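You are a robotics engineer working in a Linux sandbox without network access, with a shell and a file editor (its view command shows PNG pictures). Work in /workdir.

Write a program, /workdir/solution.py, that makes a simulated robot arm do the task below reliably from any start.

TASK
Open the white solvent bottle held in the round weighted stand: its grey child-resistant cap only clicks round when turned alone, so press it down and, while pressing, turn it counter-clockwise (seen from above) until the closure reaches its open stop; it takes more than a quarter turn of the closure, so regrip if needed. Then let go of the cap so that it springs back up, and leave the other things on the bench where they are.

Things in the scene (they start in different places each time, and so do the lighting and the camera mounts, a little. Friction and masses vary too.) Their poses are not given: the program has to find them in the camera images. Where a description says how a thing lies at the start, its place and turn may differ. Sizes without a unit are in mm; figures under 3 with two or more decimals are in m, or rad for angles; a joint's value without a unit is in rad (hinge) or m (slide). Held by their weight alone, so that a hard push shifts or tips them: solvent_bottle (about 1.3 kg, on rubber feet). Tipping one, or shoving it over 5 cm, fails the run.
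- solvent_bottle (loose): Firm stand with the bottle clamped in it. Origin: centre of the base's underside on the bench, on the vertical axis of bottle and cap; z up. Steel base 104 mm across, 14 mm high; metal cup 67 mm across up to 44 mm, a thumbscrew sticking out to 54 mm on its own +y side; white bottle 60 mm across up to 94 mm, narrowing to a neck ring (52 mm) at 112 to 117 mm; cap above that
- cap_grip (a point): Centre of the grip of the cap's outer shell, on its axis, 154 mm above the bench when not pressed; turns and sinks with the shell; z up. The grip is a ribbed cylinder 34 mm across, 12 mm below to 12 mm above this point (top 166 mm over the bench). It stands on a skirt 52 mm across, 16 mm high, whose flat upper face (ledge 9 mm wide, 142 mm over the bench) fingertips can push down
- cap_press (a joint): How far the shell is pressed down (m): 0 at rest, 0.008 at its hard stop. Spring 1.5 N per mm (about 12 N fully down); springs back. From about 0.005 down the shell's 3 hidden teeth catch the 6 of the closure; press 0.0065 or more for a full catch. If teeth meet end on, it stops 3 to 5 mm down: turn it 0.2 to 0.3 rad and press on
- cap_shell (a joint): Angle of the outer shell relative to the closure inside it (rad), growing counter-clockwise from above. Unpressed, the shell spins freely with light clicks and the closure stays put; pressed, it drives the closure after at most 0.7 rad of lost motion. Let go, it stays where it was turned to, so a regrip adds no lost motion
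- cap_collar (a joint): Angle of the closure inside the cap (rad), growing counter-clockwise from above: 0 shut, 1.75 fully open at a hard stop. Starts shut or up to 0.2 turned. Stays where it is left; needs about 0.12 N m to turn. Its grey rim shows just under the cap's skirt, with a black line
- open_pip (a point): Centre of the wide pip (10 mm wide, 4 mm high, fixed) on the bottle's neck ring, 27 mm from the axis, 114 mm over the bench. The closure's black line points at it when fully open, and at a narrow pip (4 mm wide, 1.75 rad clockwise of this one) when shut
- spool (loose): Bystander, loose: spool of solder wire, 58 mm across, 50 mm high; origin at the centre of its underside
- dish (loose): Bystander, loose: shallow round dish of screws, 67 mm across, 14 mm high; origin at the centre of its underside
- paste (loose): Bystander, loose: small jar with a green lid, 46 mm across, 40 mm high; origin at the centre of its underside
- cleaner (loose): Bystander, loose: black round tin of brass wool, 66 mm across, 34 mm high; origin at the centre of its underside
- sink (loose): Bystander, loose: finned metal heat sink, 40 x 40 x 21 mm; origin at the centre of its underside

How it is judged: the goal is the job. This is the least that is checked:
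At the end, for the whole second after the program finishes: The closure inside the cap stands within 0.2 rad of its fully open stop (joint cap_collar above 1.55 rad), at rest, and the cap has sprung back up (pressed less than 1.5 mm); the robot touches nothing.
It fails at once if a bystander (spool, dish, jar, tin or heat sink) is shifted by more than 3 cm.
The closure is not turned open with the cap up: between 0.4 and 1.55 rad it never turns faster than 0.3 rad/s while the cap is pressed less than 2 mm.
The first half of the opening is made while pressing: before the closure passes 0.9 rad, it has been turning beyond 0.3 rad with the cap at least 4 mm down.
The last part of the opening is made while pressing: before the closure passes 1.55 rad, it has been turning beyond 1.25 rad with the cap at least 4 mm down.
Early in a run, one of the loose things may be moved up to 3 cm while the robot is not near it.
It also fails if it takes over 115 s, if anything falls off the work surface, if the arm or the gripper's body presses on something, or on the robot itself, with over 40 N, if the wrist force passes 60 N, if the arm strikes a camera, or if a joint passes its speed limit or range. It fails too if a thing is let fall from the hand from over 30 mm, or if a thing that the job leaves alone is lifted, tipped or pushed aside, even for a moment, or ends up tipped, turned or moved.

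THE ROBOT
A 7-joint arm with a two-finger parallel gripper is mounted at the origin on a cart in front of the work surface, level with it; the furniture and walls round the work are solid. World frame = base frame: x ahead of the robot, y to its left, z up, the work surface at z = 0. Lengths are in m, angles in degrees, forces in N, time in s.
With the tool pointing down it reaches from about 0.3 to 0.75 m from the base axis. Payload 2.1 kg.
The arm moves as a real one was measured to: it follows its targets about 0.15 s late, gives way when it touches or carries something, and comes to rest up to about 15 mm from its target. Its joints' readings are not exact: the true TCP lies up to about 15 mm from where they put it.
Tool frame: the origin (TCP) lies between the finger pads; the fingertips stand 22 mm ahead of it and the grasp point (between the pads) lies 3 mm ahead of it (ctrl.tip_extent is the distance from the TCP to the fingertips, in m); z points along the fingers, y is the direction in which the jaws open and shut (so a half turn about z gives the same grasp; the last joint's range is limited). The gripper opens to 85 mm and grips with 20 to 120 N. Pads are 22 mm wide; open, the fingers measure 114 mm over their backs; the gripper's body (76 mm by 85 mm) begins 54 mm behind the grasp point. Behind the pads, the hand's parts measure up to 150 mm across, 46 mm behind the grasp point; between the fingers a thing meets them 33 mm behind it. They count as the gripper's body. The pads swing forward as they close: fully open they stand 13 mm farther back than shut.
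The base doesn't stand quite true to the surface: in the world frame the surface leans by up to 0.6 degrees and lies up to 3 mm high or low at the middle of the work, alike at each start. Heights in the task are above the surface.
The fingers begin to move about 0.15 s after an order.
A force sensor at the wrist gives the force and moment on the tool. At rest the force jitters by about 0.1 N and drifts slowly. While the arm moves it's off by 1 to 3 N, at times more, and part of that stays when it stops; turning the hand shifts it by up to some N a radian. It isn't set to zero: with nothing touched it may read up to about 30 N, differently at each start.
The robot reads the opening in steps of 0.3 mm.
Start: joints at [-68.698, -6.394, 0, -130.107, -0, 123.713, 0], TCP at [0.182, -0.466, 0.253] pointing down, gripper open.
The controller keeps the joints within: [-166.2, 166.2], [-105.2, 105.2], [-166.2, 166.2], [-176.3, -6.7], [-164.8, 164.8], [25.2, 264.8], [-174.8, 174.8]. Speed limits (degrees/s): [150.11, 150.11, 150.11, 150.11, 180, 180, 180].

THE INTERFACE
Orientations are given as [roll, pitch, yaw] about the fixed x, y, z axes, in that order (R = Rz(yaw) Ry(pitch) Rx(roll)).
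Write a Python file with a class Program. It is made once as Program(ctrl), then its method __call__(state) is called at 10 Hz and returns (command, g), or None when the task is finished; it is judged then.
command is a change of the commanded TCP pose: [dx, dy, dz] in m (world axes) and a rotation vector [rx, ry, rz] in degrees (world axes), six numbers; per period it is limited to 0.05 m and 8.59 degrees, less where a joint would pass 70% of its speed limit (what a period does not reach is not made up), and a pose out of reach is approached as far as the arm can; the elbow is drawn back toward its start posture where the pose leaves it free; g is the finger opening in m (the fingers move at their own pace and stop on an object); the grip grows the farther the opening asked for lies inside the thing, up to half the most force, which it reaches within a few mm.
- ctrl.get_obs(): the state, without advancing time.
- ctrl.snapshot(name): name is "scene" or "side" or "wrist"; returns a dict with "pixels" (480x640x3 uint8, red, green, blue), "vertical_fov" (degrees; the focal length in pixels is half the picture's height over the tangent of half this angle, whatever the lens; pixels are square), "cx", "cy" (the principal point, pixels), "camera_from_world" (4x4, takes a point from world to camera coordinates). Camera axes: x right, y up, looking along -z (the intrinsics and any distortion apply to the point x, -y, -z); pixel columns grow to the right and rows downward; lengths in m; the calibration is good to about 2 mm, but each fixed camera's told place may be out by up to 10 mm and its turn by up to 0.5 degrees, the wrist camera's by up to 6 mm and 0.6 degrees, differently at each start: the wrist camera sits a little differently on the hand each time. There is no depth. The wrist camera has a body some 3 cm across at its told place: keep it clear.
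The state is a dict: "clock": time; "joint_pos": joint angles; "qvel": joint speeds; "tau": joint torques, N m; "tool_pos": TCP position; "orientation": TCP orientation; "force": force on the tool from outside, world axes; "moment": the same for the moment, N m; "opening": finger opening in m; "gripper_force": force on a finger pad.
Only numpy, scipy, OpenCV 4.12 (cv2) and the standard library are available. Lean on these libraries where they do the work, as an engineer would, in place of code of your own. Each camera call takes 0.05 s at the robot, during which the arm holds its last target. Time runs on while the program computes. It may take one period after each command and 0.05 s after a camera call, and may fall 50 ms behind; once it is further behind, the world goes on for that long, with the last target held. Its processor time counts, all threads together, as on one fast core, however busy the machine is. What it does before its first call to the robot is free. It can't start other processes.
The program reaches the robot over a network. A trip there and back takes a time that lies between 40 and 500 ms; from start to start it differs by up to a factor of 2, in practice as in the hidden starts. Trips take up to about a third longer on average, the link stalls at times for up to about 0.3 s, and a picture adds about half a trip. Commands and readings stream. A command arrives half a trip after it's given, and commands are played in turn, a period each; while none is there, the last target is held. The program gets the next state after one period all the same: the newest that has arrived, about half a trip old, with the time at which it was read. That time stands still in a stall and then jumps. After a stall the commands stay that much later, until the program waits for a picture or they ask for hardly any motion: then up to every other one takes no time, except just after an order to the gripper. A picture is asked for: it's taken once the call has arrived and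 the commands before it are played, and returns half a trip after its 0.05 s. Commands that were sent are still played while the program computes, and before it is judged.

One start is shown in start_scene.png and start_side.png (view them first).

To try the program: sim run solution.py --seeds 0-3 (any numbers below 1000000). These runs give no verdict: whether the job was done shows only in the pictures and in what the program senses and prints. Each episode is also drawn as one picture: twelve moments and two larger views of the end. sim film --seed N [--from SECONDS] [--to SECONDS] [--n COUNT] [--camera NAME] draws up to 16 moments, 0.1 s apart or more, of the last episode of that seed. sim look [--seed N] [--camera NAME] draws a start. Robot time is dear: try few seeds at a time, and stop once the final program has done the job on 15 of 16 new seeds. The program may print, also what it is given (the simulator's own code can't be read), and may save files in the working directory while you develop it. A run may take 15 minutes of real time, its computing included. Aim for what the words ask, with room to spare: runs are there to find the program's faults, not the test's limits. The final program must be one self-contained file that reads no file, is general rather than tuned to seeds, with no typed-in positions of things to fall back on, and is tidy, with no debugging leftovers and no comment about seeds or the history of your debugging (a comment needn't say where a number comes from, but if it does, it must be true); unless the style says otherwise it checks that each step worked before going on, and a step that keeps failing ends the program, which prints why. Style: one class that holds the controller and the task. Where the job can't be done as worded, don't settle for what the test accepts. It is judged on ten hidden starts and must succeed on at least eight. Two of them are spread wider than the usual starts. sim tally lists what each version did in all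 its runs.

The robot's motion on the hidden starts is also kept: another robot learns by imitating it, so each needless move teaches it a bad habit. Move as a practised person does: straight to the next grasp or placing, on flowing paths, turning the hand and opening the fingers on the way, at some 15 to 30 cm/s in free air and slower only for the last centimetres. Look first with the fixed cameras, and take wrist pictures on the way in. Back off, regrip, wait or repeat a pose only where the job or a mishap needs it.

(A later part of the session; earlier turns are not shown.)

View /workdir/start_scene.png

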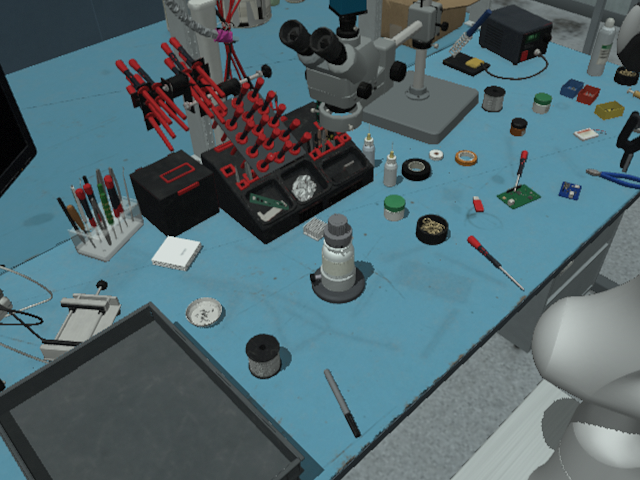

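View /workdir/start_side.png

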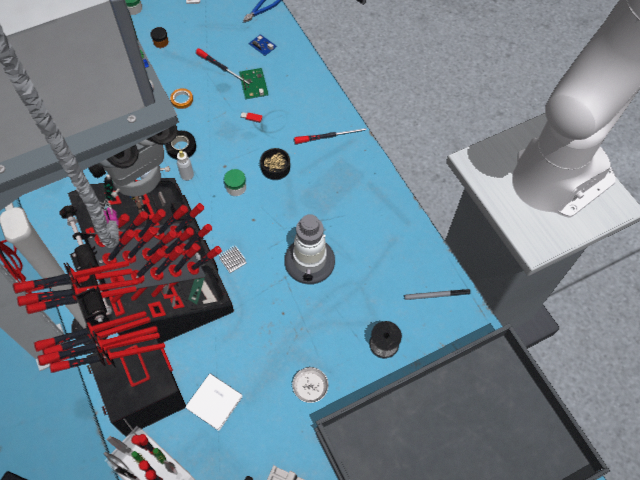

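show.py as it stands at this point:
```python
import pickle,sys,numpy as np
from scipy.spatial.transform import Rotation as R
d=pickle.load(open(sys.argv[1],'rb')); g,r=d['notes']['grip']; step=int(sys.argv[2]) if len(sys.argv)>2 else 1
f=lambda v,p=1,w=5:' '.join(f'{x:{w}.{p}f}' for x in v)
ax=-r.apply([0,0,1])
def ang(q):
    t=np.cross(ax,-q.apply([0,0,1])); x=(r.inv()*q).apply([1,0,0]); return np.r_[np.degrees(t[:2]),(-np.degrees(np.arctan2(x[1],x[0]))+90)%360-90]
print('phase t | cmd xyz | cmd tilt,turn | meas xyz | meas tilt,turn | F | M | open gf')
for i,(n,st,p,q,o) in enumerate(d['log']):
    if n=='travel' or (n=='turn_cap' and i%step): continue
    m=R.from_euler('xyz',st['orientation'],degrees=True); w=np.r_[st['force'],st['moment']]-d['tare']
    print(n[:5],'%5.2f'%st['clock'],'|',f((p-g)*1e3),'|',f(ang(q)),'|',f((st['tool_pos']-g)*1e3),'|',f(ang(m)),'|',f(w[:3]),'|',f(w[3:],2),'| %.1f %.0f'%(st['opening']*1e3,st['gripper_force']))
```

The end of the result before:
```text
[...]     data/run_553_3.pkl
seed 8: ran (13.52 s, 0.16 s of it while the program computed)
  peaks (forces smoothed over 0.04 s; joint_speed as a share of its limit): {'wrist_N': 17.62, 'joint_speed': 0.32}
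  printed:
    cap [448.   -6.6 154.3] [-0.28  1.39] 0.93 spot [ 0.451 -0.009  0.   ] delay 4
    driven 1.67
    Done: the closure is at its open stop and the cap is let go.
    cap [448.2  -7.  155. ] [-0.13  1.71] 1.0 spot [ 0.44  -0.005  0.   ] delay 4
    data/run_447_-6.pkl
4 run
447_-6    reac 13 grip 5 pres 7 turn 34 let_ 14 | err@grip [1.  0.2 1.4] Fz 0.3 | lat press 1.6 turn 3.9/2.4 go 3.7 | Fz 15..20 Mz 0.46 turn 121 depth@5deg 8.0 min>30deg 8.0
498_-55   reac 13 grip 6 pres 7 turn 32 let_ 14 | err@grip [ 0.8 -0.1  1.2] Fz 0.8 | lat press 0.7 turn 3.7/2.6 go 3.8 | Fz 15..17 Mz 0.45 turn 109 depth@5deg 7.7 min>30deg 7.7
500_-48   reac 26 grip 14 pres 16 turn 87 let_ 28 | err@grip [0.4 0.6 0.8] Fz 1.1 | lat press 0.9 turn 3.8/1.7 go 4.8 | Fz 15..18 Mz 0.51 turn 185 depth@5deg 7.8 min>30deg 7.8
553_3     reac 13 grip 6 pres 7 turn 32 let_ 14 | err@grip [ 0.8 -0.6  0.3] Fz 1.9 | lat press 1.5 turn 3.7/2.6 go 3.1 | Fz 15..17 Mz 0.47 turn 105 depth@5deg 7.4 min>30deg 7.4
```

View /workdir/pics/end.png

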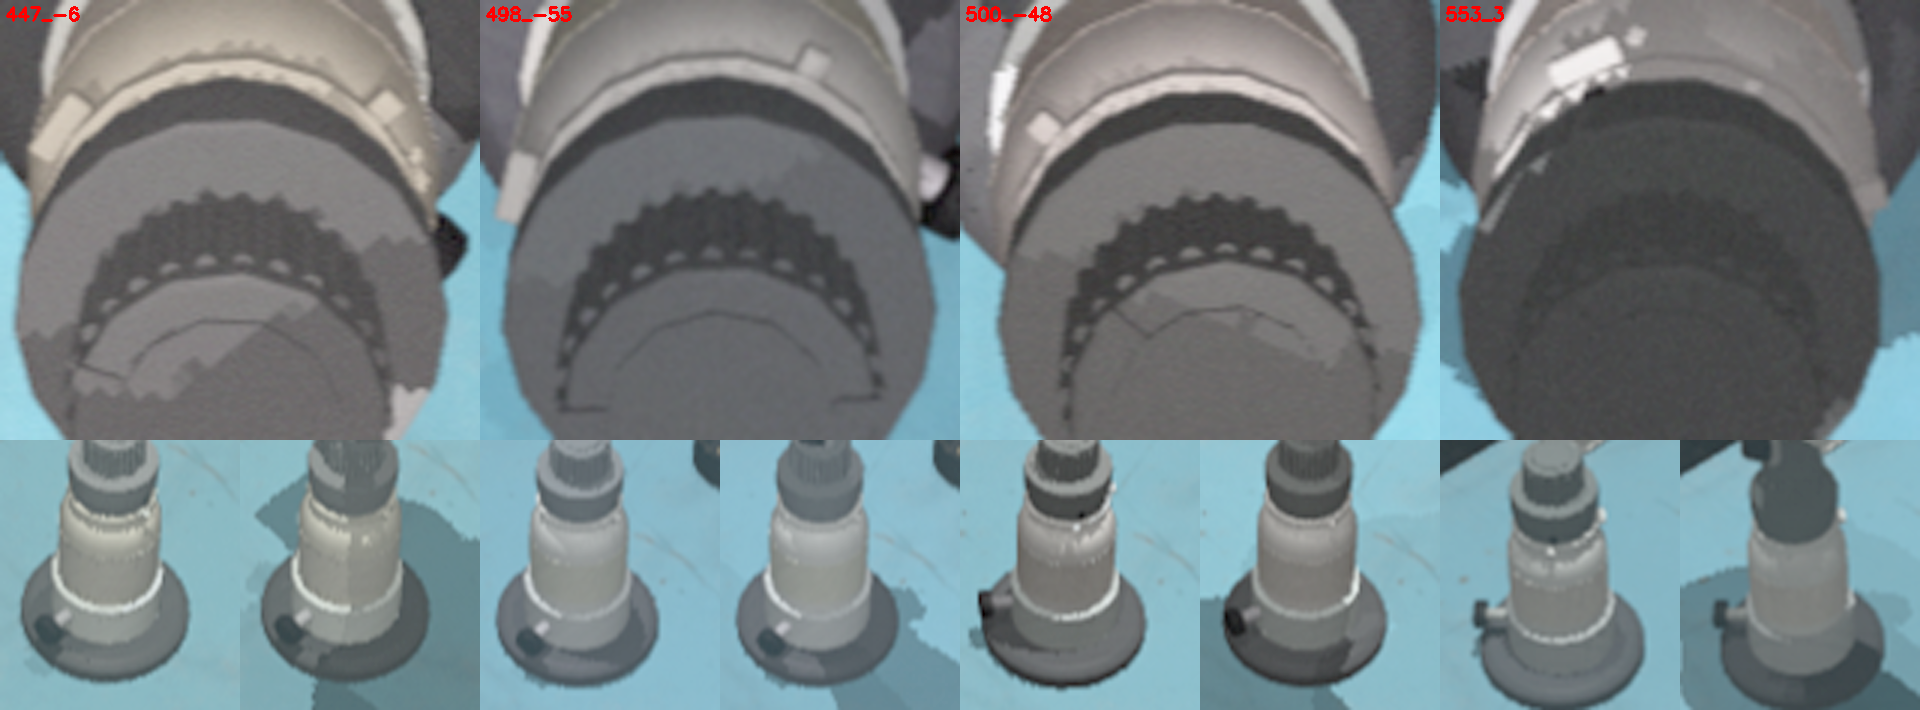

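```bash
cd /workdir; python3 show.py data/run_500_-48.pkl | sed -n '20,110p'; python3 show.py data/run_498_-55.pkl | sed -n '14,80p'
```

```text
grip_  6.35 |   2.7  -0.0  -0.1 |  -0.7  -1.1  -0.0 |   0.3   0.6   0.9 |  -0.1  -0.1   0.9 |  -0.0  -0.2   0.0 | -0.01  0.01  0.01 | 52.5 0
grip_  6.47 |   2.7  -0.0  -0.1 |  -0.7  -1.1  -0.0 |   0.4   0.6   0.8 |  -0.2  -0.1   0.9 |  -0.4   0.0   0.4 | -0.02  0.09  0.01 | 33.9 0
press  6.53 |   2.6  -0.0  -0.4 |  -0.7  -1.1  -0.0 |   0.3   0.6   0.8 |  -0.2  -0.1   0.9 |  -0.8   0.4   0.7 |  0.10  0.23  0.00 | 31.9 59
press  6.67 |   2.2   0.0  -2.9 |  -0.7  -1.1  -0.0 |   0.3   0.6   0.8 |  -0.2  -0.1   0.9 |  -0.6   0.2   1.1 |  0.07  0.20  0.00 | 31.9 59
press  6.76 |   1.4   0.1  -7.9 |  -0.7  -1.1  -0.0 |   0.3   0.6   0.7 |  -0.2  -0.0   0.9 |  -0.7  -0.2   1.1 |  0.01  0.16 -0.00 | 31.9 59
press  6.87 |   0.3   0.2 -14.1 |  -0.7  -1.1  -0.0 |   0.3   0.6   0.7 |  -0.2  -0.0   0.9 |  -0.6   0.1   1.1 |  0.03  0.13 -0.01 | 31.9 59
press  6.96 |  -0.6   0.3 -19.2 |  -0.7  -1.1  -0.0 |   0.3   0.6   0.7 |  -0.2  -0.0   0.9 |  -0.5   0.1   1.2 |  0.06  0.11  0.01 | 31.9 59
press  7.08 |  -1.0   0.3 -21.6 |  -0.7  -1.1  -0.0 |   0.3   0.6   0.7 |  -0.2  -0.0   0.9 |  -0.5   0.2   1.1 |  0.07  0.10  0.00 | 31.9 59
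press  7.17 |  -1.0   0.3 -21.9 |  -0.7  -1.1  -0.0 |   0.2   0.6   0.4 |  -0.2  -0.1   0.9 |  -0.4   0.2   2.0 |  0.05  0.03 -0.00 | 31.9 59
press  7.28 |  -1.0   0.3 -21.9 |  -0.7  -1.1  -0.0 |   0.1   0.7  -1.3 |  -0.2  -0.2   0.9 |   0.0  -0.4   4.8 |  0.07  0.01  0.01 | 31.9 60
turn_  7.36 |  -1.0   0.3 -21.9 |  -0.7  -1.1   1.4 |  -0.0   0.7  -3.8 |  -0.3  -0.4   0.9 |  -0.3   0.6   7.8 |  0.11  0.12  0.01 | 31.9 60
turn_  7.47 |  -1.0   0.3 -21.9 |  -0.7  -1.1   4.3 |  -0.1   0.8  -6.5 |  -0.3  -0.6   0.9 |  -0.7   0.4  11.4 |  0.15  0.32  0.02 | 31.9 61
turn_  7.55 |  -1.0   0.3 -21.9 |  -0.7  -1.1   8.6 |  -0.1   0.8  -7.1 |  -0.4  -0.7   0.9 |  -3.6   1.0  16.3 |  0.21  1.08  0.01 | 31.9 61
turn_  7.66 |  -1.6   0.4 -21.6 |  -0.7  -1.1  14.3 |  -0.1   0.8  -7.1 |  -0.4  -0.7   0.9 |  -3.4   0.9  17.1 |  0.20  1.06  0.01 | 31.9 61
turn_  7.77 |  -2.0   0.5 -21.4 |  -0.7  -1.1  20.0 |  -0.1   0.8  -7.1 |  -0.4  -0.7   0.9 |  -3.4   0.9  17.4 |  0.21  1.07 -0.01 | 31.9 61
turn_  7.85 |  -2.4   0.6 -21.2 |  -0.7  -1.1  25.8 |  -0.1   0.9  -7.1 |  -0.5  -0.6   1.0 |  -3.5   0.6  17.4 |  0.19  1.08 -0.00 | 31.9 61
turn_  7.94 |  -2.7   0.6 -21.0 |  -0.7  -1.1  31.5 |  -0.0   1.0  -7.1 |  -0.7  -0.6   1.5 |  -3.2   0.4  17.5 |  0.06  1.08 -0.02 | 31.9 61
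turn_  8.07 |  -2.8   0.7 -20.9 |  -0.7  -1.1  37.2 |  -0.0   1.0  -7.1 |  -0.8  -0.6   4.6 |  -2.7   0.7  17.6 |  0.23  0.96 -0.00 | 31.9 61
turn_  8.18 |  -2.9   0.7 -20.9 |  -0.7  -1.1  43.0 |   0.0   1.0  -7.1 |  -0.8  -0.6   9.4 |  -2.8   0.6  17.0 |  0.27  0.88 -0.00 | 31.9 61
turn_  8.28 |  -3.1   0.8 -20.9 |  -0.7  -1.1  48.7 |   0.1   1.0  -7.1 |  -0.8  -0.7  14.6 |  -2.8   1.5  16.5 |  0.27  0.90 -0.09 | 31.9 61
turn_  8.35 |  -3.3   0.9 -21.0 |  -0.7  -1.1  54.4 |   0.1   1.0  -7.0 |  -0.8  -0.7  18.6 |  -2.4   1.3  16.3 |  0.34  0.83 -0.09 | 31.9 61
turn_  8.47 |  -3.6   1.1 -20.9 |  -0.7  -1.1  60.2 |   0.1   1.0  -7.0 |  -0.8  -0.7  25.6 |  -2.4   1.6  16.7 |  0.39  0.82 -0.05 | 31.9 61
turn_  8.57 |  -3.8   1.2 -20.9 |  -0.7  -1.1  65.9 |   0.2   1.1  -7.0 |  -0.8  -0.7  31.3 |  -1.8   2.1  16.1 |  0.38  0.80 -0.03 | 31.9 61
turn_  8.68 |  -4.0   1.3 -20.9 |  -0.7  -1.1  71.6 |   0.2   1.1  -7.0 |  -0.8  -0.7  37.1 |  -2.3   1.3  16.0 |  0.40  0.78 -0.00 | 31.9 61
turn_  8.77 |  -4.2   1.4 -20.8 |  -0.7  -1.1  77.3 |   0.2   1.2  -7.0 |  -0.8  -0.7  42.3 |  -2.0   1.4  16.6 |  0.43  0.79  0.03 | 31.9 61
turn_  8.88 |  -4.4   1.5 -20.6 |  -0.7  -1.1  83.1 |   0.2   1.3  -7.0 |  -0.8  -0.8  48.6 |  -2.3   1.2  17.0 |  0.43  0.72  0.05 | 31.9 61
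turn_  8.97 |  -4.5   1.6 -20.6 |  -0.7  -1.1  88.8 |   0.1   1.3  -7.0 |  -0.8  -0.8  54.3 |  -2.9   0.7  16.4 |  0.46  0.73  0.08 | 31.9 61
turn_  9.07 |  -4.7   1.8 -20.6 |  -0.7  -1.1  94.5 |   0.1   1.4  -7.0 |  -0.8  -0.9  59.6 |  -2.9   0.8  16.3 |  0.46  0.68  0.10 | 31.9 61
turn_  9.16 |  -4.9   1.9 -20.4 |  -0.7  -1.1 100.3 |   0.1   1.4  -7.0 |  -0.8  -0.9  64.9 |  -2.8   1.1  16.9 |  0.48  0.67  0.14 | 31.9 61
turn_  9.27 |  -5.0   2.1 -20.5 |  -0.7  -1.1 106.0 |   0.1   1.5  -7.0 |  -0.8  -0.9  71.1 |  -2.5   0.9  16.3 |  0.50  0.61  0.16 | 31.9 61
turn_  9.37 |  -5.2   2.2 -20.5 |  -0.7  -1.1 111.7 |   0.0   1.5  -7.0 |  -0.8  -0.9  76.8 |  -2.4   1.4  16.1 |  0.48  0.63  0.20 | 31.9 61
turn_  9.47 |  -5.3   2.3 -20.6 |  -0.7  -1.1 117.4 |  -0.0   1.6  -7.0 |  -0.8  -0.9  83.1 |  -2.6   0.3  15.9 |  0.49  0.57  0.21 | 31.9 61
turn_  9.55 |  -5.5   2.4 -20.7 |  -0.7  -1.1 123.2 |  -0.0   1.6  -7.0 |  -0.8  -0.9  87.4 |  -1.9   0.6  15.5 |  0.49  0.57  0.23 | 31.9 61
turn_  9.66 |  -5.6   2.6 -20.6 |  -0.7  -1.1 128.8 |  -0.1   1.7  -7.0 |  -0.8  -0.9  93.6 |  -1.6  -0.2  16.2 |  0.47  0.51  0.24 | 31.9 61
turn_  9.77 |  -5.7   2.7 -20.5 |  -0.7  -1.1 133.7 |  -0.1   1.7  -7.0 |  -0.8  -0.9  99.8 |  -1.3  -0.6  16.4 |  0.45  0.54  0.26 | 31.9 61
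turn_  9.83 |  -5.8   2.8 -20.4 |  -0.7  -1.1 138.0 |  -0.2   1.7  -7.0 |  -0.8  -0.9 103.6 |  -2.1   0.1  16.5 |  0.43  0.49  0.28 | 31.9 61
turn_  9.95 |  -5.9   3.0 -20.6 |  -0.7  -1.1 141.6 |  -0.2   1.7  -7.0 |  -0.8  -0.9 110.0 |  -2.0   0.8  15.5 |  0.55  0.44 -0.23 | 31.9 61
turn_ 10.07 |  -6.0   3.0 -20.6 |  -0.7  -1.1 144.5 |  -0.2   1.5  -7.0 |  -0.9  -0.9 116.2 |  -0.8  -0.3  15.8 |  0.34  0.31 -0.14 | 31.9 61
turn_ 10.17 |  -6.0   3.0 -20.7 |  -0.7  -1.1 146.9 |  -0.2   1.2  -7.0 |  -0.9  -0.9 121.8 |  -1.0  -0.2  15.8 |  0.27  0.26 -0.13 | 31.9 61
turn_ 10.25 |  -6.0   3.0 -20.9 |  -0.7  -1.1 148.6 |  -0.3   1.1  -7.0 |  -0.9  -0.9 126.2 |  -0.8  -1.3  14.9 |  0.20  0.27 -0.11 | 31.9 61
turn_ 10.37 |  -6.1   3.0 -20.9 |  -0.7  -1.1 149.8 |  -0.3   0.9  -7.0 |  -0.9  -0.9 131.8 |  -1.5  -0.8  15.8 |  0.14  0.33 -0.13 | 31.9 61
turn_ 10.47 |  -6.1   2.9 -21.0 |  -0.7  -1.1 150.7 |  -0.3   0.9  -7.0 |  -0.9  -0.9 136.5 |   0.2  -1.0  15.0 | -0.17  0.10  0.46 | 31.9 61
turn_ 10.57 |  -6.2   2.8 -21.2 |  -0.7  -1.1 151.7 |  -0.2   0.9  -7.0 |  -0.9  -0.9 140.8 |  -0.1  -2.0  15.0 | -0.23  0.18  0.49 | 31.9 61
turn_ 10.68 |  -6.2   2.7 -21.2 |  -0.7  -1.1 152.6 |  -0.3   0.9  -7.0 |  -0.9  -0.9 143.8 |  -0.4  -1.6  15.5 | -0.19  0.22  0.46 | 31.9 61
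turn_ 10.77 |  -6.3   2.8 -21.2 |  -0.7  -1.1 153.6 |  -0.3   0.9  -7.0 |  -0.9  -0.9 145.9 |   0.2  -1.2  15.5 | -0.09  0.26  0.46 | 31.9 61
turn_ 10.88 |  -6.4   2.8 -21.2 |  -0.7  -1.1 154.5 |  -0.3   0.9  -7.0 |  -0.9  -0.9 147.7 |  -0.4  -1.7  15.8 | -0.11  0.27  0.45 | 31.9 61
turn_ 10.97 |  -6.5   2.8 -21.1 |  -0.7  -1.1 155.5 |  -0.3   0.9  -7.0 |  -0.9  -0.9 148.9 |  -0.2  -1.4  16.1 | -0.09  0.29  0.45 | 31.9 61
turn_ 11.06 |  -6.6   2.8 -21.1 |  -0.7  -1.1 156.4 |  -0.3   0.9  -7.0 |  -0.9  -0.9 149.9 |   0.0  -1.5  16.2 | -0.08  0.31  0.45 | 31.9 61
turn_ 11.16 |  -6.6   2.7 -21.1 |  -0.7  -1.1 157.4 |  -0.3   0.9  -7.0 |  -0.9  -0.9 150.9 |  -0.1  -1.3  16.1 | -0.06  0.31  0.46 | 31.9 61
turn_ 11.26 |  -6.7   2.7 -21.1 |  -0.7  -1.1 158.4 |  -0.3   0.9  -7.0 |  -0.9  -0.9 151.9 |  -0.5  -1.3  16.2 | -0.08  0.31  0.44 | 31.9 61
turn_ 11.35 |  -6.8   2.7 -21.1 |  -0.7  -1.1 159.3 |  -0.3   0.9  -7.0 |  -0.9  -0.9 152.7 |  -0.0  -1.4  16.1 | -0.07  0.28  0.44 | 31.9 61
turn_ 11.45 |  -6.8   2.6 -21.1 |  -0.7  -1.1 160.3 |  -0.3   0.9  -7.0 |  -0.9  -0.9 153.7 |  -0.5  -1.3  16.2 | -0.09  0.26  0.44 | 31.9 61
turn_ 11.55 |  -6.9   2.6 -21.1 |  -0.7  -1.1 161.2 |  -0.3   0.9  -7.0 |  -0.9  -0.9 154.7 |  -0.1  -1.6  16.1 | -0.07  0.23  0.46 | 31.9 61
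turn_ 11.67 |  -6.9   2.6 -21.0 |  -0.7  -1.1 162.2 |  -0.3   0.9  -7.0 |  -0.9  -0.9 155.8 |   0.1  -1.2  16.4 | -0.08  0.22  0.44 | 31.9 61
turn_ 11.77 |  -7.0   2.6 -21.1 |  -0.7  -1.1 163.1 |  -0.3   0.9  -7.0 |  -0.9  -0.9 156.7 |  -0.4  -1.5  15.9 | -0.07  0.22  0.44 | 31.9 61
turn_ 11.82 |  -7.0   2.6 -21.1 |  -0.7  -1.1 164.1 |  -0.3   0.9  -7.0 |  -0.9  -0.9 157.2 |  -0.4  -1.6  16.1 | -0.05  0.20  0.43 | 31.9 61
turn_ 11.97 |  -7.1   2.6 -21.1 |  -0.7  -1.1 165.0 |  -0.3   0.9  -7.0 |  -0.9  -0.9 158.7 |   0.3  -1.2  16.1 | -0.04  0.17  0.45 | 31.9 61
turn_ 12.07 |  -7.1   2.6 -21.1 |  -0.7  -1.1 166.0 |  -0.3   0.9  -7.0 |  -0.9  -0.9 159.6 |   0.3  -1.3  15.7 | -0.04  0.14  0.43 | 31.9 61
turn_ 12.17 |  -7.1   2.6 -21.1 |  -0.7  -1.1 167.0 |  -0.3   0.9  -7.0 |  -0.9  -0.9 160.6 |   0.3  -1.4  16.0 | -0.06  0.14  0.43 | 31.9 61
turn_ 12.25 |  -7.1   2.5 -21.1 |  -0.7  -1.1 167.9 |  -0.3   0.9  -7.0 |  -0.9  -0.9 161.4 |   0.6  -1.2  16.0 | -0.06  0.12  0.43 | 31.9 61
turn_ 12.38 |  -7.1   2.5 -21.1 |  -0.7  -1.1 168.9 |  -0.3   0.9  -7.0 |  -0.9  -0.9 162.6 |   0.5  -1.4  16.0 | -0.05  0.11  0.44 | 31.9 61
turn_ 12.47 |  -7.2   2.5 -21.2 |  -0.7  -1.1 169.8 |  -0.3   0.9  -7.0 |  -0.9  -0.9 163.5 |   0.7  -1.0  15.9 | -0.04  0.09  0.43 | 31.9 61
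turn_ 12.57 |  -7.2   2.5 -21.2 |  -0.7  -1.1 170.8 |  -0.3   0.8  -7.0 |  -0.9  -0.9 164.4 |   0.3  -1.4  15.8 | -0.05  0.10  0.42 | 31.9 61
turn_ 12.66 |  -7.2   2.5 -21.2 |  -0.7  -1.1 171.7 |  -0.4   0.8  -7.0 |  -0.9  -0.9 165.3 |   0.5  -1.6  16.0 | -0.04  0.10  0.43 | 31.9 61
turn_ 12.72 |  -7.2   2.5 -21.2 |  -0.7  -1.1 172.7 |  -0.4   0.8  -7.0 |  -0.9  -0.9 165.8 |   0.5  -1.1  16.0 | -0.04  0.09  0.42 | 31.9 61
turn_ 12.88 |  -7.2   2.5 -21.3 |  -0.7  -1.1 173.6 |  -0.4   0.8  -7.0 |  -0.9  -0.9 167.3 |   0.5  -1.1  15.7 | -0.03  0.09  0.43 | 31.9 61
turn_ 12.96 |  -7.3   2.5 -21.3 |  -0.7  -1.1 174.6 |  -0.4   0.8  -7.0 |  -0.9  -0.9 168.1 |   0.6  -1.6  15.8 | -0.05  0.06  0.42 | 31.9 61
turn_ 13.07 |  -7.3   2.5 -21.3 |  -0.7  -1.1 175.5 |  -0.4   0.8  -7.0 |  -0.9  -0.9 169.2 |   0.5  -1.4  15.9 | -0.04  0.07  0.40 | 31.9 61
turn_ 13.17 |  -7.3   2.4 -21.4 |  -0.7  -1.1 176.5 |  -0.4   0.8  -7.0 |  -0.9  -0.9 170.1 |   0.3  -1.0  15.5 | -0.05  0.07  0.42 | 31.9 61
turn_ 13.28 |  -7.3   2.4 -21.4 |  -0.7  -1.1 177.5 |  -0.4   0.8  -7.0 |  -0.9  -0.9 171.2 |   0.5  -1.4  15.7 | -0.03  0.05  0.42 | 31.9 61
turn_ 13.36 |  -7.3   2.4 -21.4 |  -0.7  -1.1 178.4 |  -0.4   0.8  -7.0 |  -0.9  -0.9 172.0 |   0.7  -1.1  15.9 | -0.03  0.06  0.42 | 31.9 61
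turn_ 13.47 |  -7.3   2.4 -21.4 |  -0.7  -1.1 179.4 |  -0.4   0.8  -7.0 |  -0.9  -0.9 173.0 |   0.5  -1.3  16.2 | -0.02  0.05  0.42 | 31.9 61
turn_ 13.57 |  -7.3   2.4 -21.2 |  -0.7  -1.1 180.3 |  -0.4   0.8  -7.0 |  -0.9  -0.9 174.0 |   0.2  -1.1  16.5 | -0.03  0.05  0.40 | 31.9 61
turn_ 13.68 |  -7.3   2.4 -21.3 |  -0.7  -1.1 181.3 |  -0.4   0.8  -7.0 |  -1.0  -0.9 175.0 |   0.5  -1.4  16.0 | -0.03  0.05  0.40 | 31.9 61
turn_ 13.77 |  -7.3   2.4 -21.3 |  -0.7  -1.1 182.2 |  -0.4   0.8  -7.0 |  -1.0  -0.9 175.9 |   0.7  -1.3  16.1 | -0.03  0.03  0.40 | 31.9 61
turn_ 13.88 |  -7.3   2.4 -21.3 |  -0.7  -1.1 183.2 |  -0.4   0.8  -7.0 |  -1.0  -0.9 176.9 |   0.5  -1.5  16.2 | -0.03  0.04  0.40 | 31.9 61
turn_ 13.93 |  -7.3   2.4 -21.2 |  -0.7  -1.1 184.1 |  -0.4   0.8  -7.0 |  -1.0  -0.9 177.5 |   1.0  -1.2  16.4 | -0.04  0.04  0.41 | 31.9 61
turn_ 14.07 |  -7.3   2.4 -21.3 |  -0.7  -1.1 185.1 |  -0.4   0.8  -7.0 |  -1.0  -0.9 178.8 |   0.4  -1.3  15.9 | -0.04  0.05  0.39 | 31.9 61
turn_ 14.17 |  -7.4   2.4 -21.2 |  -0.7  -1.1 186.1 |  -0.4   0.8  -7.0 |  -1.0  -0.9 179.7 |   0.3  -1.0  16.2 | -0.02  0.04  0.39 | 31.9 61
turn_ 14.25 |  -7.4   2.4 -21.3 |  -0.7  -1.1 187.0 |  -0.4   0.8  -7.0 |  -1.0  -0.9 180.5 |   1.0  -1.1  15.8 | -0.01  0.04  0.39 | 31.9 61
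turn_ 14.36 |  -7.4   2.4 -21.3 |  -0.7  -1.1 188.0 |  -0.4   0.8  -7.0 |  -1.0  -0.9 181.5 |   0.7  -1.3  15.9 | -0.03  0.02  0.37 | 31.9 61
turn_ 14.45 |  -7.4   2.4 -21.3 |  -0.7  -1.1 188.9 |  -0.4   0.8  -7.0 |  -1.0  -0.9 182.4 |   0.6  -1.1  16.0 | -0.04  0.03  0.35 | 31.9 61
let_g 14.57 |  -7.4   2.4 -20.6 |  -0.7  -1.1 187.0 |  -0.4   0.8  -7.0 |  -1.0  -0.9 183.4 |   0.8  -1.3  15.9 | -0.09  0.01  0.32 | 31.9 61
let_g 14.67 |  -7.4   2.4 -15.6 |  -0.7  -1.1 179.6 |  -0.4   0.8  -7.0 |  -1.0  -0.9 184.3 |   0.7  -1.1  16.1 | -0.00  0.00  0.26 | 31.9 61
let_g 14.77 |  -7.4   2.4  -7.9 |  -0.7  -1.1 177.7 |  -0.4   0.8  -7.0 |  -1.0  -0.9 185.2 |   0.7  -0.9  16.2 |  0.04  0.01  0.19 | 31.9 61
let_g 14.86 |  -7.4   2.4  -2.9 |  -0.7  -1.1 177.7 |  -0.4   0.8  -7.0 |  -1.0  -0.9 185.9 |   0.8  -1.1  16.2 |  0.04 -0.01  0.15 | 31.9 61
let_g 14.96 |  -7.4   2.4  -2.1 |  -0.7  -1.1 177.7 |  -0.4   0.8  -7.0 |  -1.0  -0.9 186.7 |   0.8  -0.6  16.3 |  0.06 -0.01  0.08 | 31.9 61
let_g 15.05 |  -7.4   2.4  -1.8 |  -0.7  -1.1 177.7 |  -0.4   0.7  -7.0 |  -1.0  -0.9 186.8 |   0.7  -0.4  15.5 |  0.16 -0.03  0.11 | 31.9 61
let_g 15.17 |  -7.4   2.4   1.4 |  -0.7  -1.1 177.7 |  -0.3   0.6  -6.8 |  -0.8  -1.0 184.4 |   1.0  -0.3  10.9 |  0.27 -0.13  0.38 | 31.9 60
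let_g 15.26 |  -7.4   2.4   8.9 |  -0.7  -1.1 177.7 |  -0.1   0.7  -5.4 |  -0.8  -1.1 181.7 |  -2.5  -0.4   9.3 |  0.18  0.85  0.39 | 31.9 60
let_g 15.26 |  -7.4   2.4  20.1 |  -0.7  -1.1 177.7 |  -0.1   0.7  -5.4 |  -0.8  -1.1 181.7 |  -2.5  -0.4   9.3 |  0.18  0.85  0.39 | 31.9 60
reach  5.20 |   3.1  -0.7   0.0 |  -0.6  -1.1  -0.0 |  -0.1   0.6   9.2 |  -0.1  -0.0   1.0 |  -0.2  -0.1  -0.4 | -0.01  0.01 -0.00 | 55.9 0
grip_  5.31 |   3.1  -0.7   0.0 |  -0.6  -1.1  -0.0 |   0.0   0.5   5.1 |  -0.1  -0.0   1.0 |   0.0   0.2  -0.7 |  0.01  0.01 -0.00 | 55.9 0
grip_  5.41 |   3.1  -0.7   0.0 |  -0.6  -1.1  -0.0 |   0.3   0.4   2.6 |  -0.1  -0.0   0.9 |   0.2   0.2  -0.4 |  0.01  0.01  0.00 | 55.9 0
grip_  5.51 |   3.1  -0.7   0.0 |  -0.6  -1.1  -0.0 |   0.6   0.4   1.4 |  -0.1  -0.0   0.9 |   0.1  -0.0   0.1 |  0.01  0.01 -0.00 | 55.9 0
grip_  5.61 |   3.1  -0.7   0.0 |  -0.6  -1.1  -0.0 |   0.7   0.1   1.2 |  -0.1  -0.1   0.9 |  -0.1  -0.1   0.1 |  0.00  0.00 -0.00 | 55.9 0
grip_  5.70 |   3.1  -0.7   0.0 |  -0.6  -1.1  -0.0 |   0.8  -0.1   1.2 |  -0.1  -0.1   0.9 |   0.0   0.1  -0.2 | -0.01 -0.01  0.01 | 52.5 0
grip_  5.81 |   3.1  -0.7   0.0 |  -0.6  -1.1  -0.0 |   0.8  -0.1   1.2 |  -0.1  -0.1   0.9 |   0.0  -0.1  -0.2 | -0.01  0.00 -0.00 | 36.6 0
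press  5.91 |   3.0  -0.7  -0.3 |  -0.6  -1.1  -0.0 |   0.8  -0.2   1.1 |  -0.1  -0.1   0.9 |  -0.6   0.2   0.9 |  0.06  0.20  0.02 | 31.9 59
press  6.01 |   2.6  -0.7  -2.7 |  -0.6  -1.1  -0.0 |   0.7  -0.2   1.1 |  -0.1  -0.1   0.9 |  -0.5   0.2   0.8 |  0.06  0.17  0.01 | 31.9 59
press  6.10 |   1.8  -0.6  -7.8 |  -0.6  -1.1  -0.0 |   0.7  -0.1   1.0 |  -0.1  -0.1   0.9 |  -0.5   0.1   0.8 |  0.00  0.15 -0.00 | 31.9 59
press  6.21 |   0.7  -0.5 -14.0 |  -0.6  -1.1  -0.0 |   0.7  -0.1   1.0 |  -0.1  -0.1   0.9 |  -0.4   0.2   1.0 |  0.00  0.13  0.00 | 31.9 59
press  6.31 |  -0.1  -0.4 -19.1 |  -0.6  -1.1  -0.0 |   0.7  -0.1   1.0 |  -0.1  -0.1   0.9 |  -0.4   0.1   0.8 |  0.04  0.10 -0.00 | 31.9 59
press  6.39 |  -0.5  -0.3 -21.5 |  -0.6  -1.1  -0.0 |   0.7  -0.1   0.9 |  -0.1  -0.1   0.9 |  -0.2   0.2   1.2 |  0.04  0.06 -0.01 | 31.9 59
press  6.51 |  -0.6  -0.3 -21.8 |  -0.6  -1.1  -0.0 |   0.5  -0.1  -0.6 |  -0.2  -0.2   0.9 |   0.1   0.6   3.2 |  0.05 -0.03 -0.00 | 31.9 60
turn_  6.61 |  -0.6  -0.3 -21.8 |  -0.6  -1.1   1.4 |   0.4  -0.0  -3.5 |  -0.2  -0.4   0.9 |  -0.1  -0.0   7.0 |  0.09  0.10  0.01 | 31.9 60
turn_  6.70 |  -0.6  -0.3 -21.8 |  -0.6  -1.1   4.3 |   0.3   0.0  -5.9 |  -0.3  -0.6   0.9 |  -0.6   0.8  10.3 |  0.14  0.28  0.01 | 31.9 60
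turn_  6.81 |  -0.6  -0.3 -21.8 |  -0.6  -1.1   8.6 |   0.4   0.0  -6.7 |  -0.3  -0.7   0.9 |  -3.1   1.0  16.8 |  0.18  1.05  0.01 | 31.9 61
turn_  6.91 |  -1.1  -0.2 -21.6 |  -0.6  -1.1  14.3 |   0.4   0.0  -6.7 |  -0.4  -0.7   0.9 |  -3.4   0.9  16.7 |  0.22  1.05 -0.01 | 31.9 61
turn_  6.97 |  -1.6  -0.1 -21.4 |  -0.6  -1.1  20.0 |   0.4   0.1  -6.7 |  -0.4  -0.7   1.0 |  -3.4   1.0  17.0 |  0.21  1.04 -0.03 | 31.9 61
turn_  7.11 |  -1.9  -0.1 -21.1 |  -0.6  -1.1  25.8 |   0.4   0.2  -6.7 |  -0.6  -0.7   1.8 |  -3.8   0.7  17.4 |  0.07  1.04 -0.01 | 31.9 61
turn_  7.20 |  -2.2  -0.1 -21.1 |  -0.6  -1.1  31.5 |   0.4   0.2  -6.7 |  -0.7  -0.7   4.1 |  -2.8   0.6  16.7 |  0.17  0.95 -0.02 | 31.9 61
turn_  7.31 |  -2.3   0.0 -20.9 |  -0.6  -1.1  37.2 |   0.5   0.2  -6.7 |  -0.7  -0.7   8.6 |  -3.0   1.4  17.4 |  0.25  0.89 -0.03 | 31.9 61
turn_  7.40 |  -2.5   0.1 -20.8 |  -0.6  -1.1  43.0 |   0.5   0.3  -6.7 |  -0.7  -0.7  13.3 |  -2.6   1.8  17.3 |  0.34  0.87 -0.06 | 31.9 61
turn_  7.51 |  -2.8   0.3 -20.9 |  -0.6  -1.1  48.7 |   0.6   0.3  -6.7 |  -0.7  -0.7  19.1 |  -3.1   1.2  15.8 |  0.40  0.83 -0.20 | 31.9 61
turn_  7.60 |  -3.1   0.4 -20.9 |  -0.6  -1.1  54.4 |   0.6   0.3  -6.7 |  -0.7  -0.7  24.2 |  -3.5   1.2  16.2 |  0.43  0.85 -0.19 | 31.9 61
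turn_  7.71 |  -3.3   0.6 -20.8 |  -0.6  -1.1  60.2 |   0.6   0.4  -6.7 |  -0.7  -0.7  30.4 |  -3.2   2.1  16.7 |  0.45  0.83 -0.22 | 31.9 61
turn_  7.81 |  -3.5   0.7 -20.8 |  -0.6  -1.1  65.9 |   0.7   0.5  -6.7 |  -0.7  -0.8  36.1 |  -3.1   1.8  16.1 |  0.47  0.79 -0.21 | 31.9 61
turn_  7.90 |  -3.8   0.8 -20.7 |  -0.6  -1.1  71.6 |   0.6   0.5  -6.7 |  -0.8  -0.8  41.4 |  -3.2   1.3  16.7 |  0.47  0.77 -0.21 | 31.9 61
turn_  8.00 |  -3.9   1.0 -20.8 |  -0.6  -1.1  77.3 |   0.6   0.6  -6.7 |  -0.8  -0.8  47.1 |  -2.8   1.3  15.7 |  0.50  0.73 -0.20 | 31.9 61
turn_  8.07 |  -4.1   1.2 -20.9 |  -0.6  -1.1  83.0 |   0.6   0.7  -6.7 |  -0.8  -0.9  51.4 |  -3.1   0.7  15.7 |  0.51  0.70 -0.20 | 31.9 61
turn_  8.20 |  -4.3   1.3 -20.8 |  -0.6  -1.1  87.9 |   0.6   0.8  -6.7 |  -0.8  -0.9  58.6 |  -3.1   1.3  16.0 |  0.54  0.67 -0.21 | 31.9 61
turn_  8.29 |  -4.5   1.5 -21.0 |  -0.6  -1.1  92.1 |   0.5   0.9  -6.7 |  -0.8  -0.9  63.9 |  -3.4   1.3  15.4 |  0.57  0.64 -0.20 | 31.9 61
turn_  8.38 |  -4.7   1.7 -20.9 |  -0.6  -1.1  95.7 |   0.5   0.9  -6.7 |  -0.8  -0.9  69.2 |  -3.8   0.8  16.0 |  0.57  0.63 -0.19 | 31.9 61
turn_  8.51 |  -4.9   1.8 -20.9 |  -0.6  -1.1  98.6 |   0.5   1.0  -6.7 |  -0.8  -1.0  76.3 |  -3.0   1.7  15.9 |  0.58  0.60 -0.18 | 31.9 61
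turn_  8.61 |  -5.0   2.0 -21.0 |  -0.6  -1.1 100.9 |   0.4   1.1  -6.7 |  -0.8  -1.0  81.7 |  -3.2   1.0  15.5 |  0.56  0.60 -0.17 | 31.9 61
turn_  8.71 |  -5.2   2.1 -20.7 |  -0.6  -1.1 102.6 |   0.3   1.2  -6.7 |  -0.8  -1.0  86.5 |  -2.6   0.8  17.3 |  0.51  0.58 -0.15 | 31.9 61
turn_  8.81 |  -5.4   2.3 -20.8 |  -0.6  -1.1 103.8 |   0.3   1.2  -6.7 |  -0.8  -1.0  90.7 |  -2.6   0.5  15.8 |  0.49  0.55 -0.14 | 31.9 61
turn_  8.90 |  -5.5   2.4 -20.8 |  -0.6  -1.1 104.9 |   0.3   1.2  -6.7 |  -0.8  -1.0  94.0 |  -2.7   0.3  15.9 |  0.45  0.52 -0.12 | 31.9 61
turn_  8.99 |  -5.6   2.5 -20.8 |  -0.6  -1.1 106.1 |   0.2   1.3  -6.7 |  -0.8  -1.0  96.7 |  -2.1   0.6  16.2 |  0.42  0.51 -0.12 | 31.9 61
turn_  9.09 |  -5.8   2.6 -21.0 |  -0.6  -1.1 107.2 |   0.2   1.3  -6.7 |  -0.8  -1.0  99.1 |  -1.9   0.2  15.5 |  0.37  0.46 -0.11 | 31.9 61
turn_  9.21 |  -5.9   2.7 -21.0 |  -0.6  -1.1 108.4 |   0.1   1.3  -6.7 |  -0.8  -1.0 101.2 |  -2.1  -0.6  15.7 |  0.34  0.44 -0.10 | 31.9 61
turn_  9.31 |  -6.0   2.8 -20.9 |  -0.6  -1.1 109.5 |   0.1   1.4  -6.7 |  -0.8  -1.0 102.6 |  -1.6  -0.3  15.9 |  0.31  0.43 -0.10 | 31.9 61
turn_  9.40 |  -6.1   2.8 -21.1 |  -0.6  -1.1 110.7 |   0.1   1.4  -6.7 |  -0.8  -1.0 103.7 |  -1.5  -0.5  15.4 |  0.27  0.40 -0.09 | 31.9 61
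turn_  9.51 |  -6.2   2.9 -21.1 |  -0.6  -1.1 111.8 |   0.1   1.4  -6.7 |  -0.8  -1.0 105.0 |  -2.1  -0.4  15.5 |  0.26  0.40 -0.09 | 31.9 61
turn_  9.59 |  -6.3   3.0 -21.1 |  -0.6  -1.1 113.0 |   0.1   1.4  -6.7 |  -0.8  -1.0 105.9 |  -1.5  -0.2  15.8 |  0.26  0.37 -0.17 | 31.9 61
turn_  9.71 |  -6.4   3.1 -21.2 |  -0.6  -1.1 114.1 |   0.0   1.4  -6.7 |  -0.8  -1.0 107.1 |  -2.0  -0.0  15.5 |  0.28  0.36 -0.25 | 31.9 61
let_g  9.78 |  -6.4   3.1 -20.5 |  -0.6  -1.1 112.1 |  -0.0   1.4  -6.7 |  -0.8  -1.0 107.8 |  -1.6  -0.3  15.8 |  0.27  0.33 -0.30 | 31.9 61
let_g  9.90 |  -6.4   3.1 -15.4 |  -0.6  -1.1 104.0 |  -0.0   1.4  -6.7 |  -0.8  -1.1 109.0 |  -1.7   0.2  15.8 |  0.27  0.30 -0.37 | 31.9 61
let_g 10.01 |  -6.4   3.1  -7.8 |  -0.6  -1.1 101.9 |  -0.1   1.4  -6.7 |  -0.9  -1.1 110.1 |  -1.7  -0.2  15.6 |  0.27  0.30 -0.45 | 31.9 61
let_g 10.10 |  -6.4   3.1  -2.7 |  -0.6  -1.1 101.9 |  -0.1   1.4  -6.7 |  -0.9  -1.1 111.0 |  -1.6  -0.1  16.2 |  0.24  0.31 -0.41 | 31.9 61
let_g 10.19 |  -6.4   3.1  -2.0 |  -0.6  -1.1 101.9 |  -0.1   1.4  -6.7 |  -0.9  -1.1 111.3 |  -1.5  -0.3  15.4 |  0.28  0.25 -0.37 | 31.9 61
let_g 10.31 |  -6.4   3.1  -1.6 |  -0.6  -1.1 101.9 |  -0.0   1.3  -6.5 |  -0.7  -1.1 109.0 |  -0.5  -0.3  10.2 |  0.47  0.00 -0.02 | 31.9 60
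let_g 10.41 |  -6.4   3.1   1.5 |  -0.6  -1.1 101.9 |   0.3   1.4  -5.1 |  -0.7  -1.3 105.9 |  -4.5  -0.1   8.0 |  0.40  1.01  0.01 | 31.9 60
let_g 10.48 |  -6.4   3.1   9.0 |  -0.6  -1.1 101.9 |   0.3   1.4  -3.3 |  -0.8  -1.4 104.6 |  -3.3   0.7   6.5 |  0.38  0.89  0.02 | 31.9 60
let_g 10.60 |  -6.4   3.1  20.2 |  -0.6  -1.1 101.9 |  -0.1   1.5  -0.9 |  -0.8  -1.7 103.8 |  -1.4  -0.3   3.5 |  0.40  0.35  0.04 | 31.9 60
let_g 10.70 |  -6.4   3.1  32.8 |  -0.6  -1.1 101.9 |  -0.2   1.4  -0.6 |  -0.8  -1.7 103.5 |   0.4  -1.8   1.8 | -0.26 -0.15  0.02 | 35.6 1
let_g 10.80 |  -6.4   3.1  44.0 |  -0.6  -1.1 101.9 |  -1.2   0.3  -1.3 |  -0.7  -1.6 103.4 |  -1.6  -1.2  -0.7 | -0.06  0.14  0.04 | 50.2 0
let_g 10.90 |  -6.4   3.1  51.5 |  -0.6  -1.1 101.9 |  -1.9   0.2  -2.0 |  -0.7  -1.5 103.4 |  -1.3  -1.2  -0.1 | -0.09  0.12  0.03 | 64.7 0
let_g 11.01 |  -6.4   3.1  54.6 |  -0.6  -1.1 101.9 |  -1.2   0.4   0.1 |  -0.8  -1.7 103.4 |  -1.7  -0.5  -1.0 | -0.05  0.14  0.03 | 79.7 0
let_g 11.10 |  -6.4   3.1  55.0 |  -0.6  -1.1 101.9 |  -0.2   0.3   6.6 |  -0.9  -2.1 103.4 |  -2.3  -0.8  -1.2 | -0.05  0.16  0.03 | 85.1 0
 11.21 |  -6.4   3.1  55.0 |  -0.6  -1.1 101.9 |   0.6  -0.0  20.4 |  -1.0  -2.3 103.3 |  -1.0  -1.2  -0.6 | -0.06  0.14  0.03 | 85.1 0
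```

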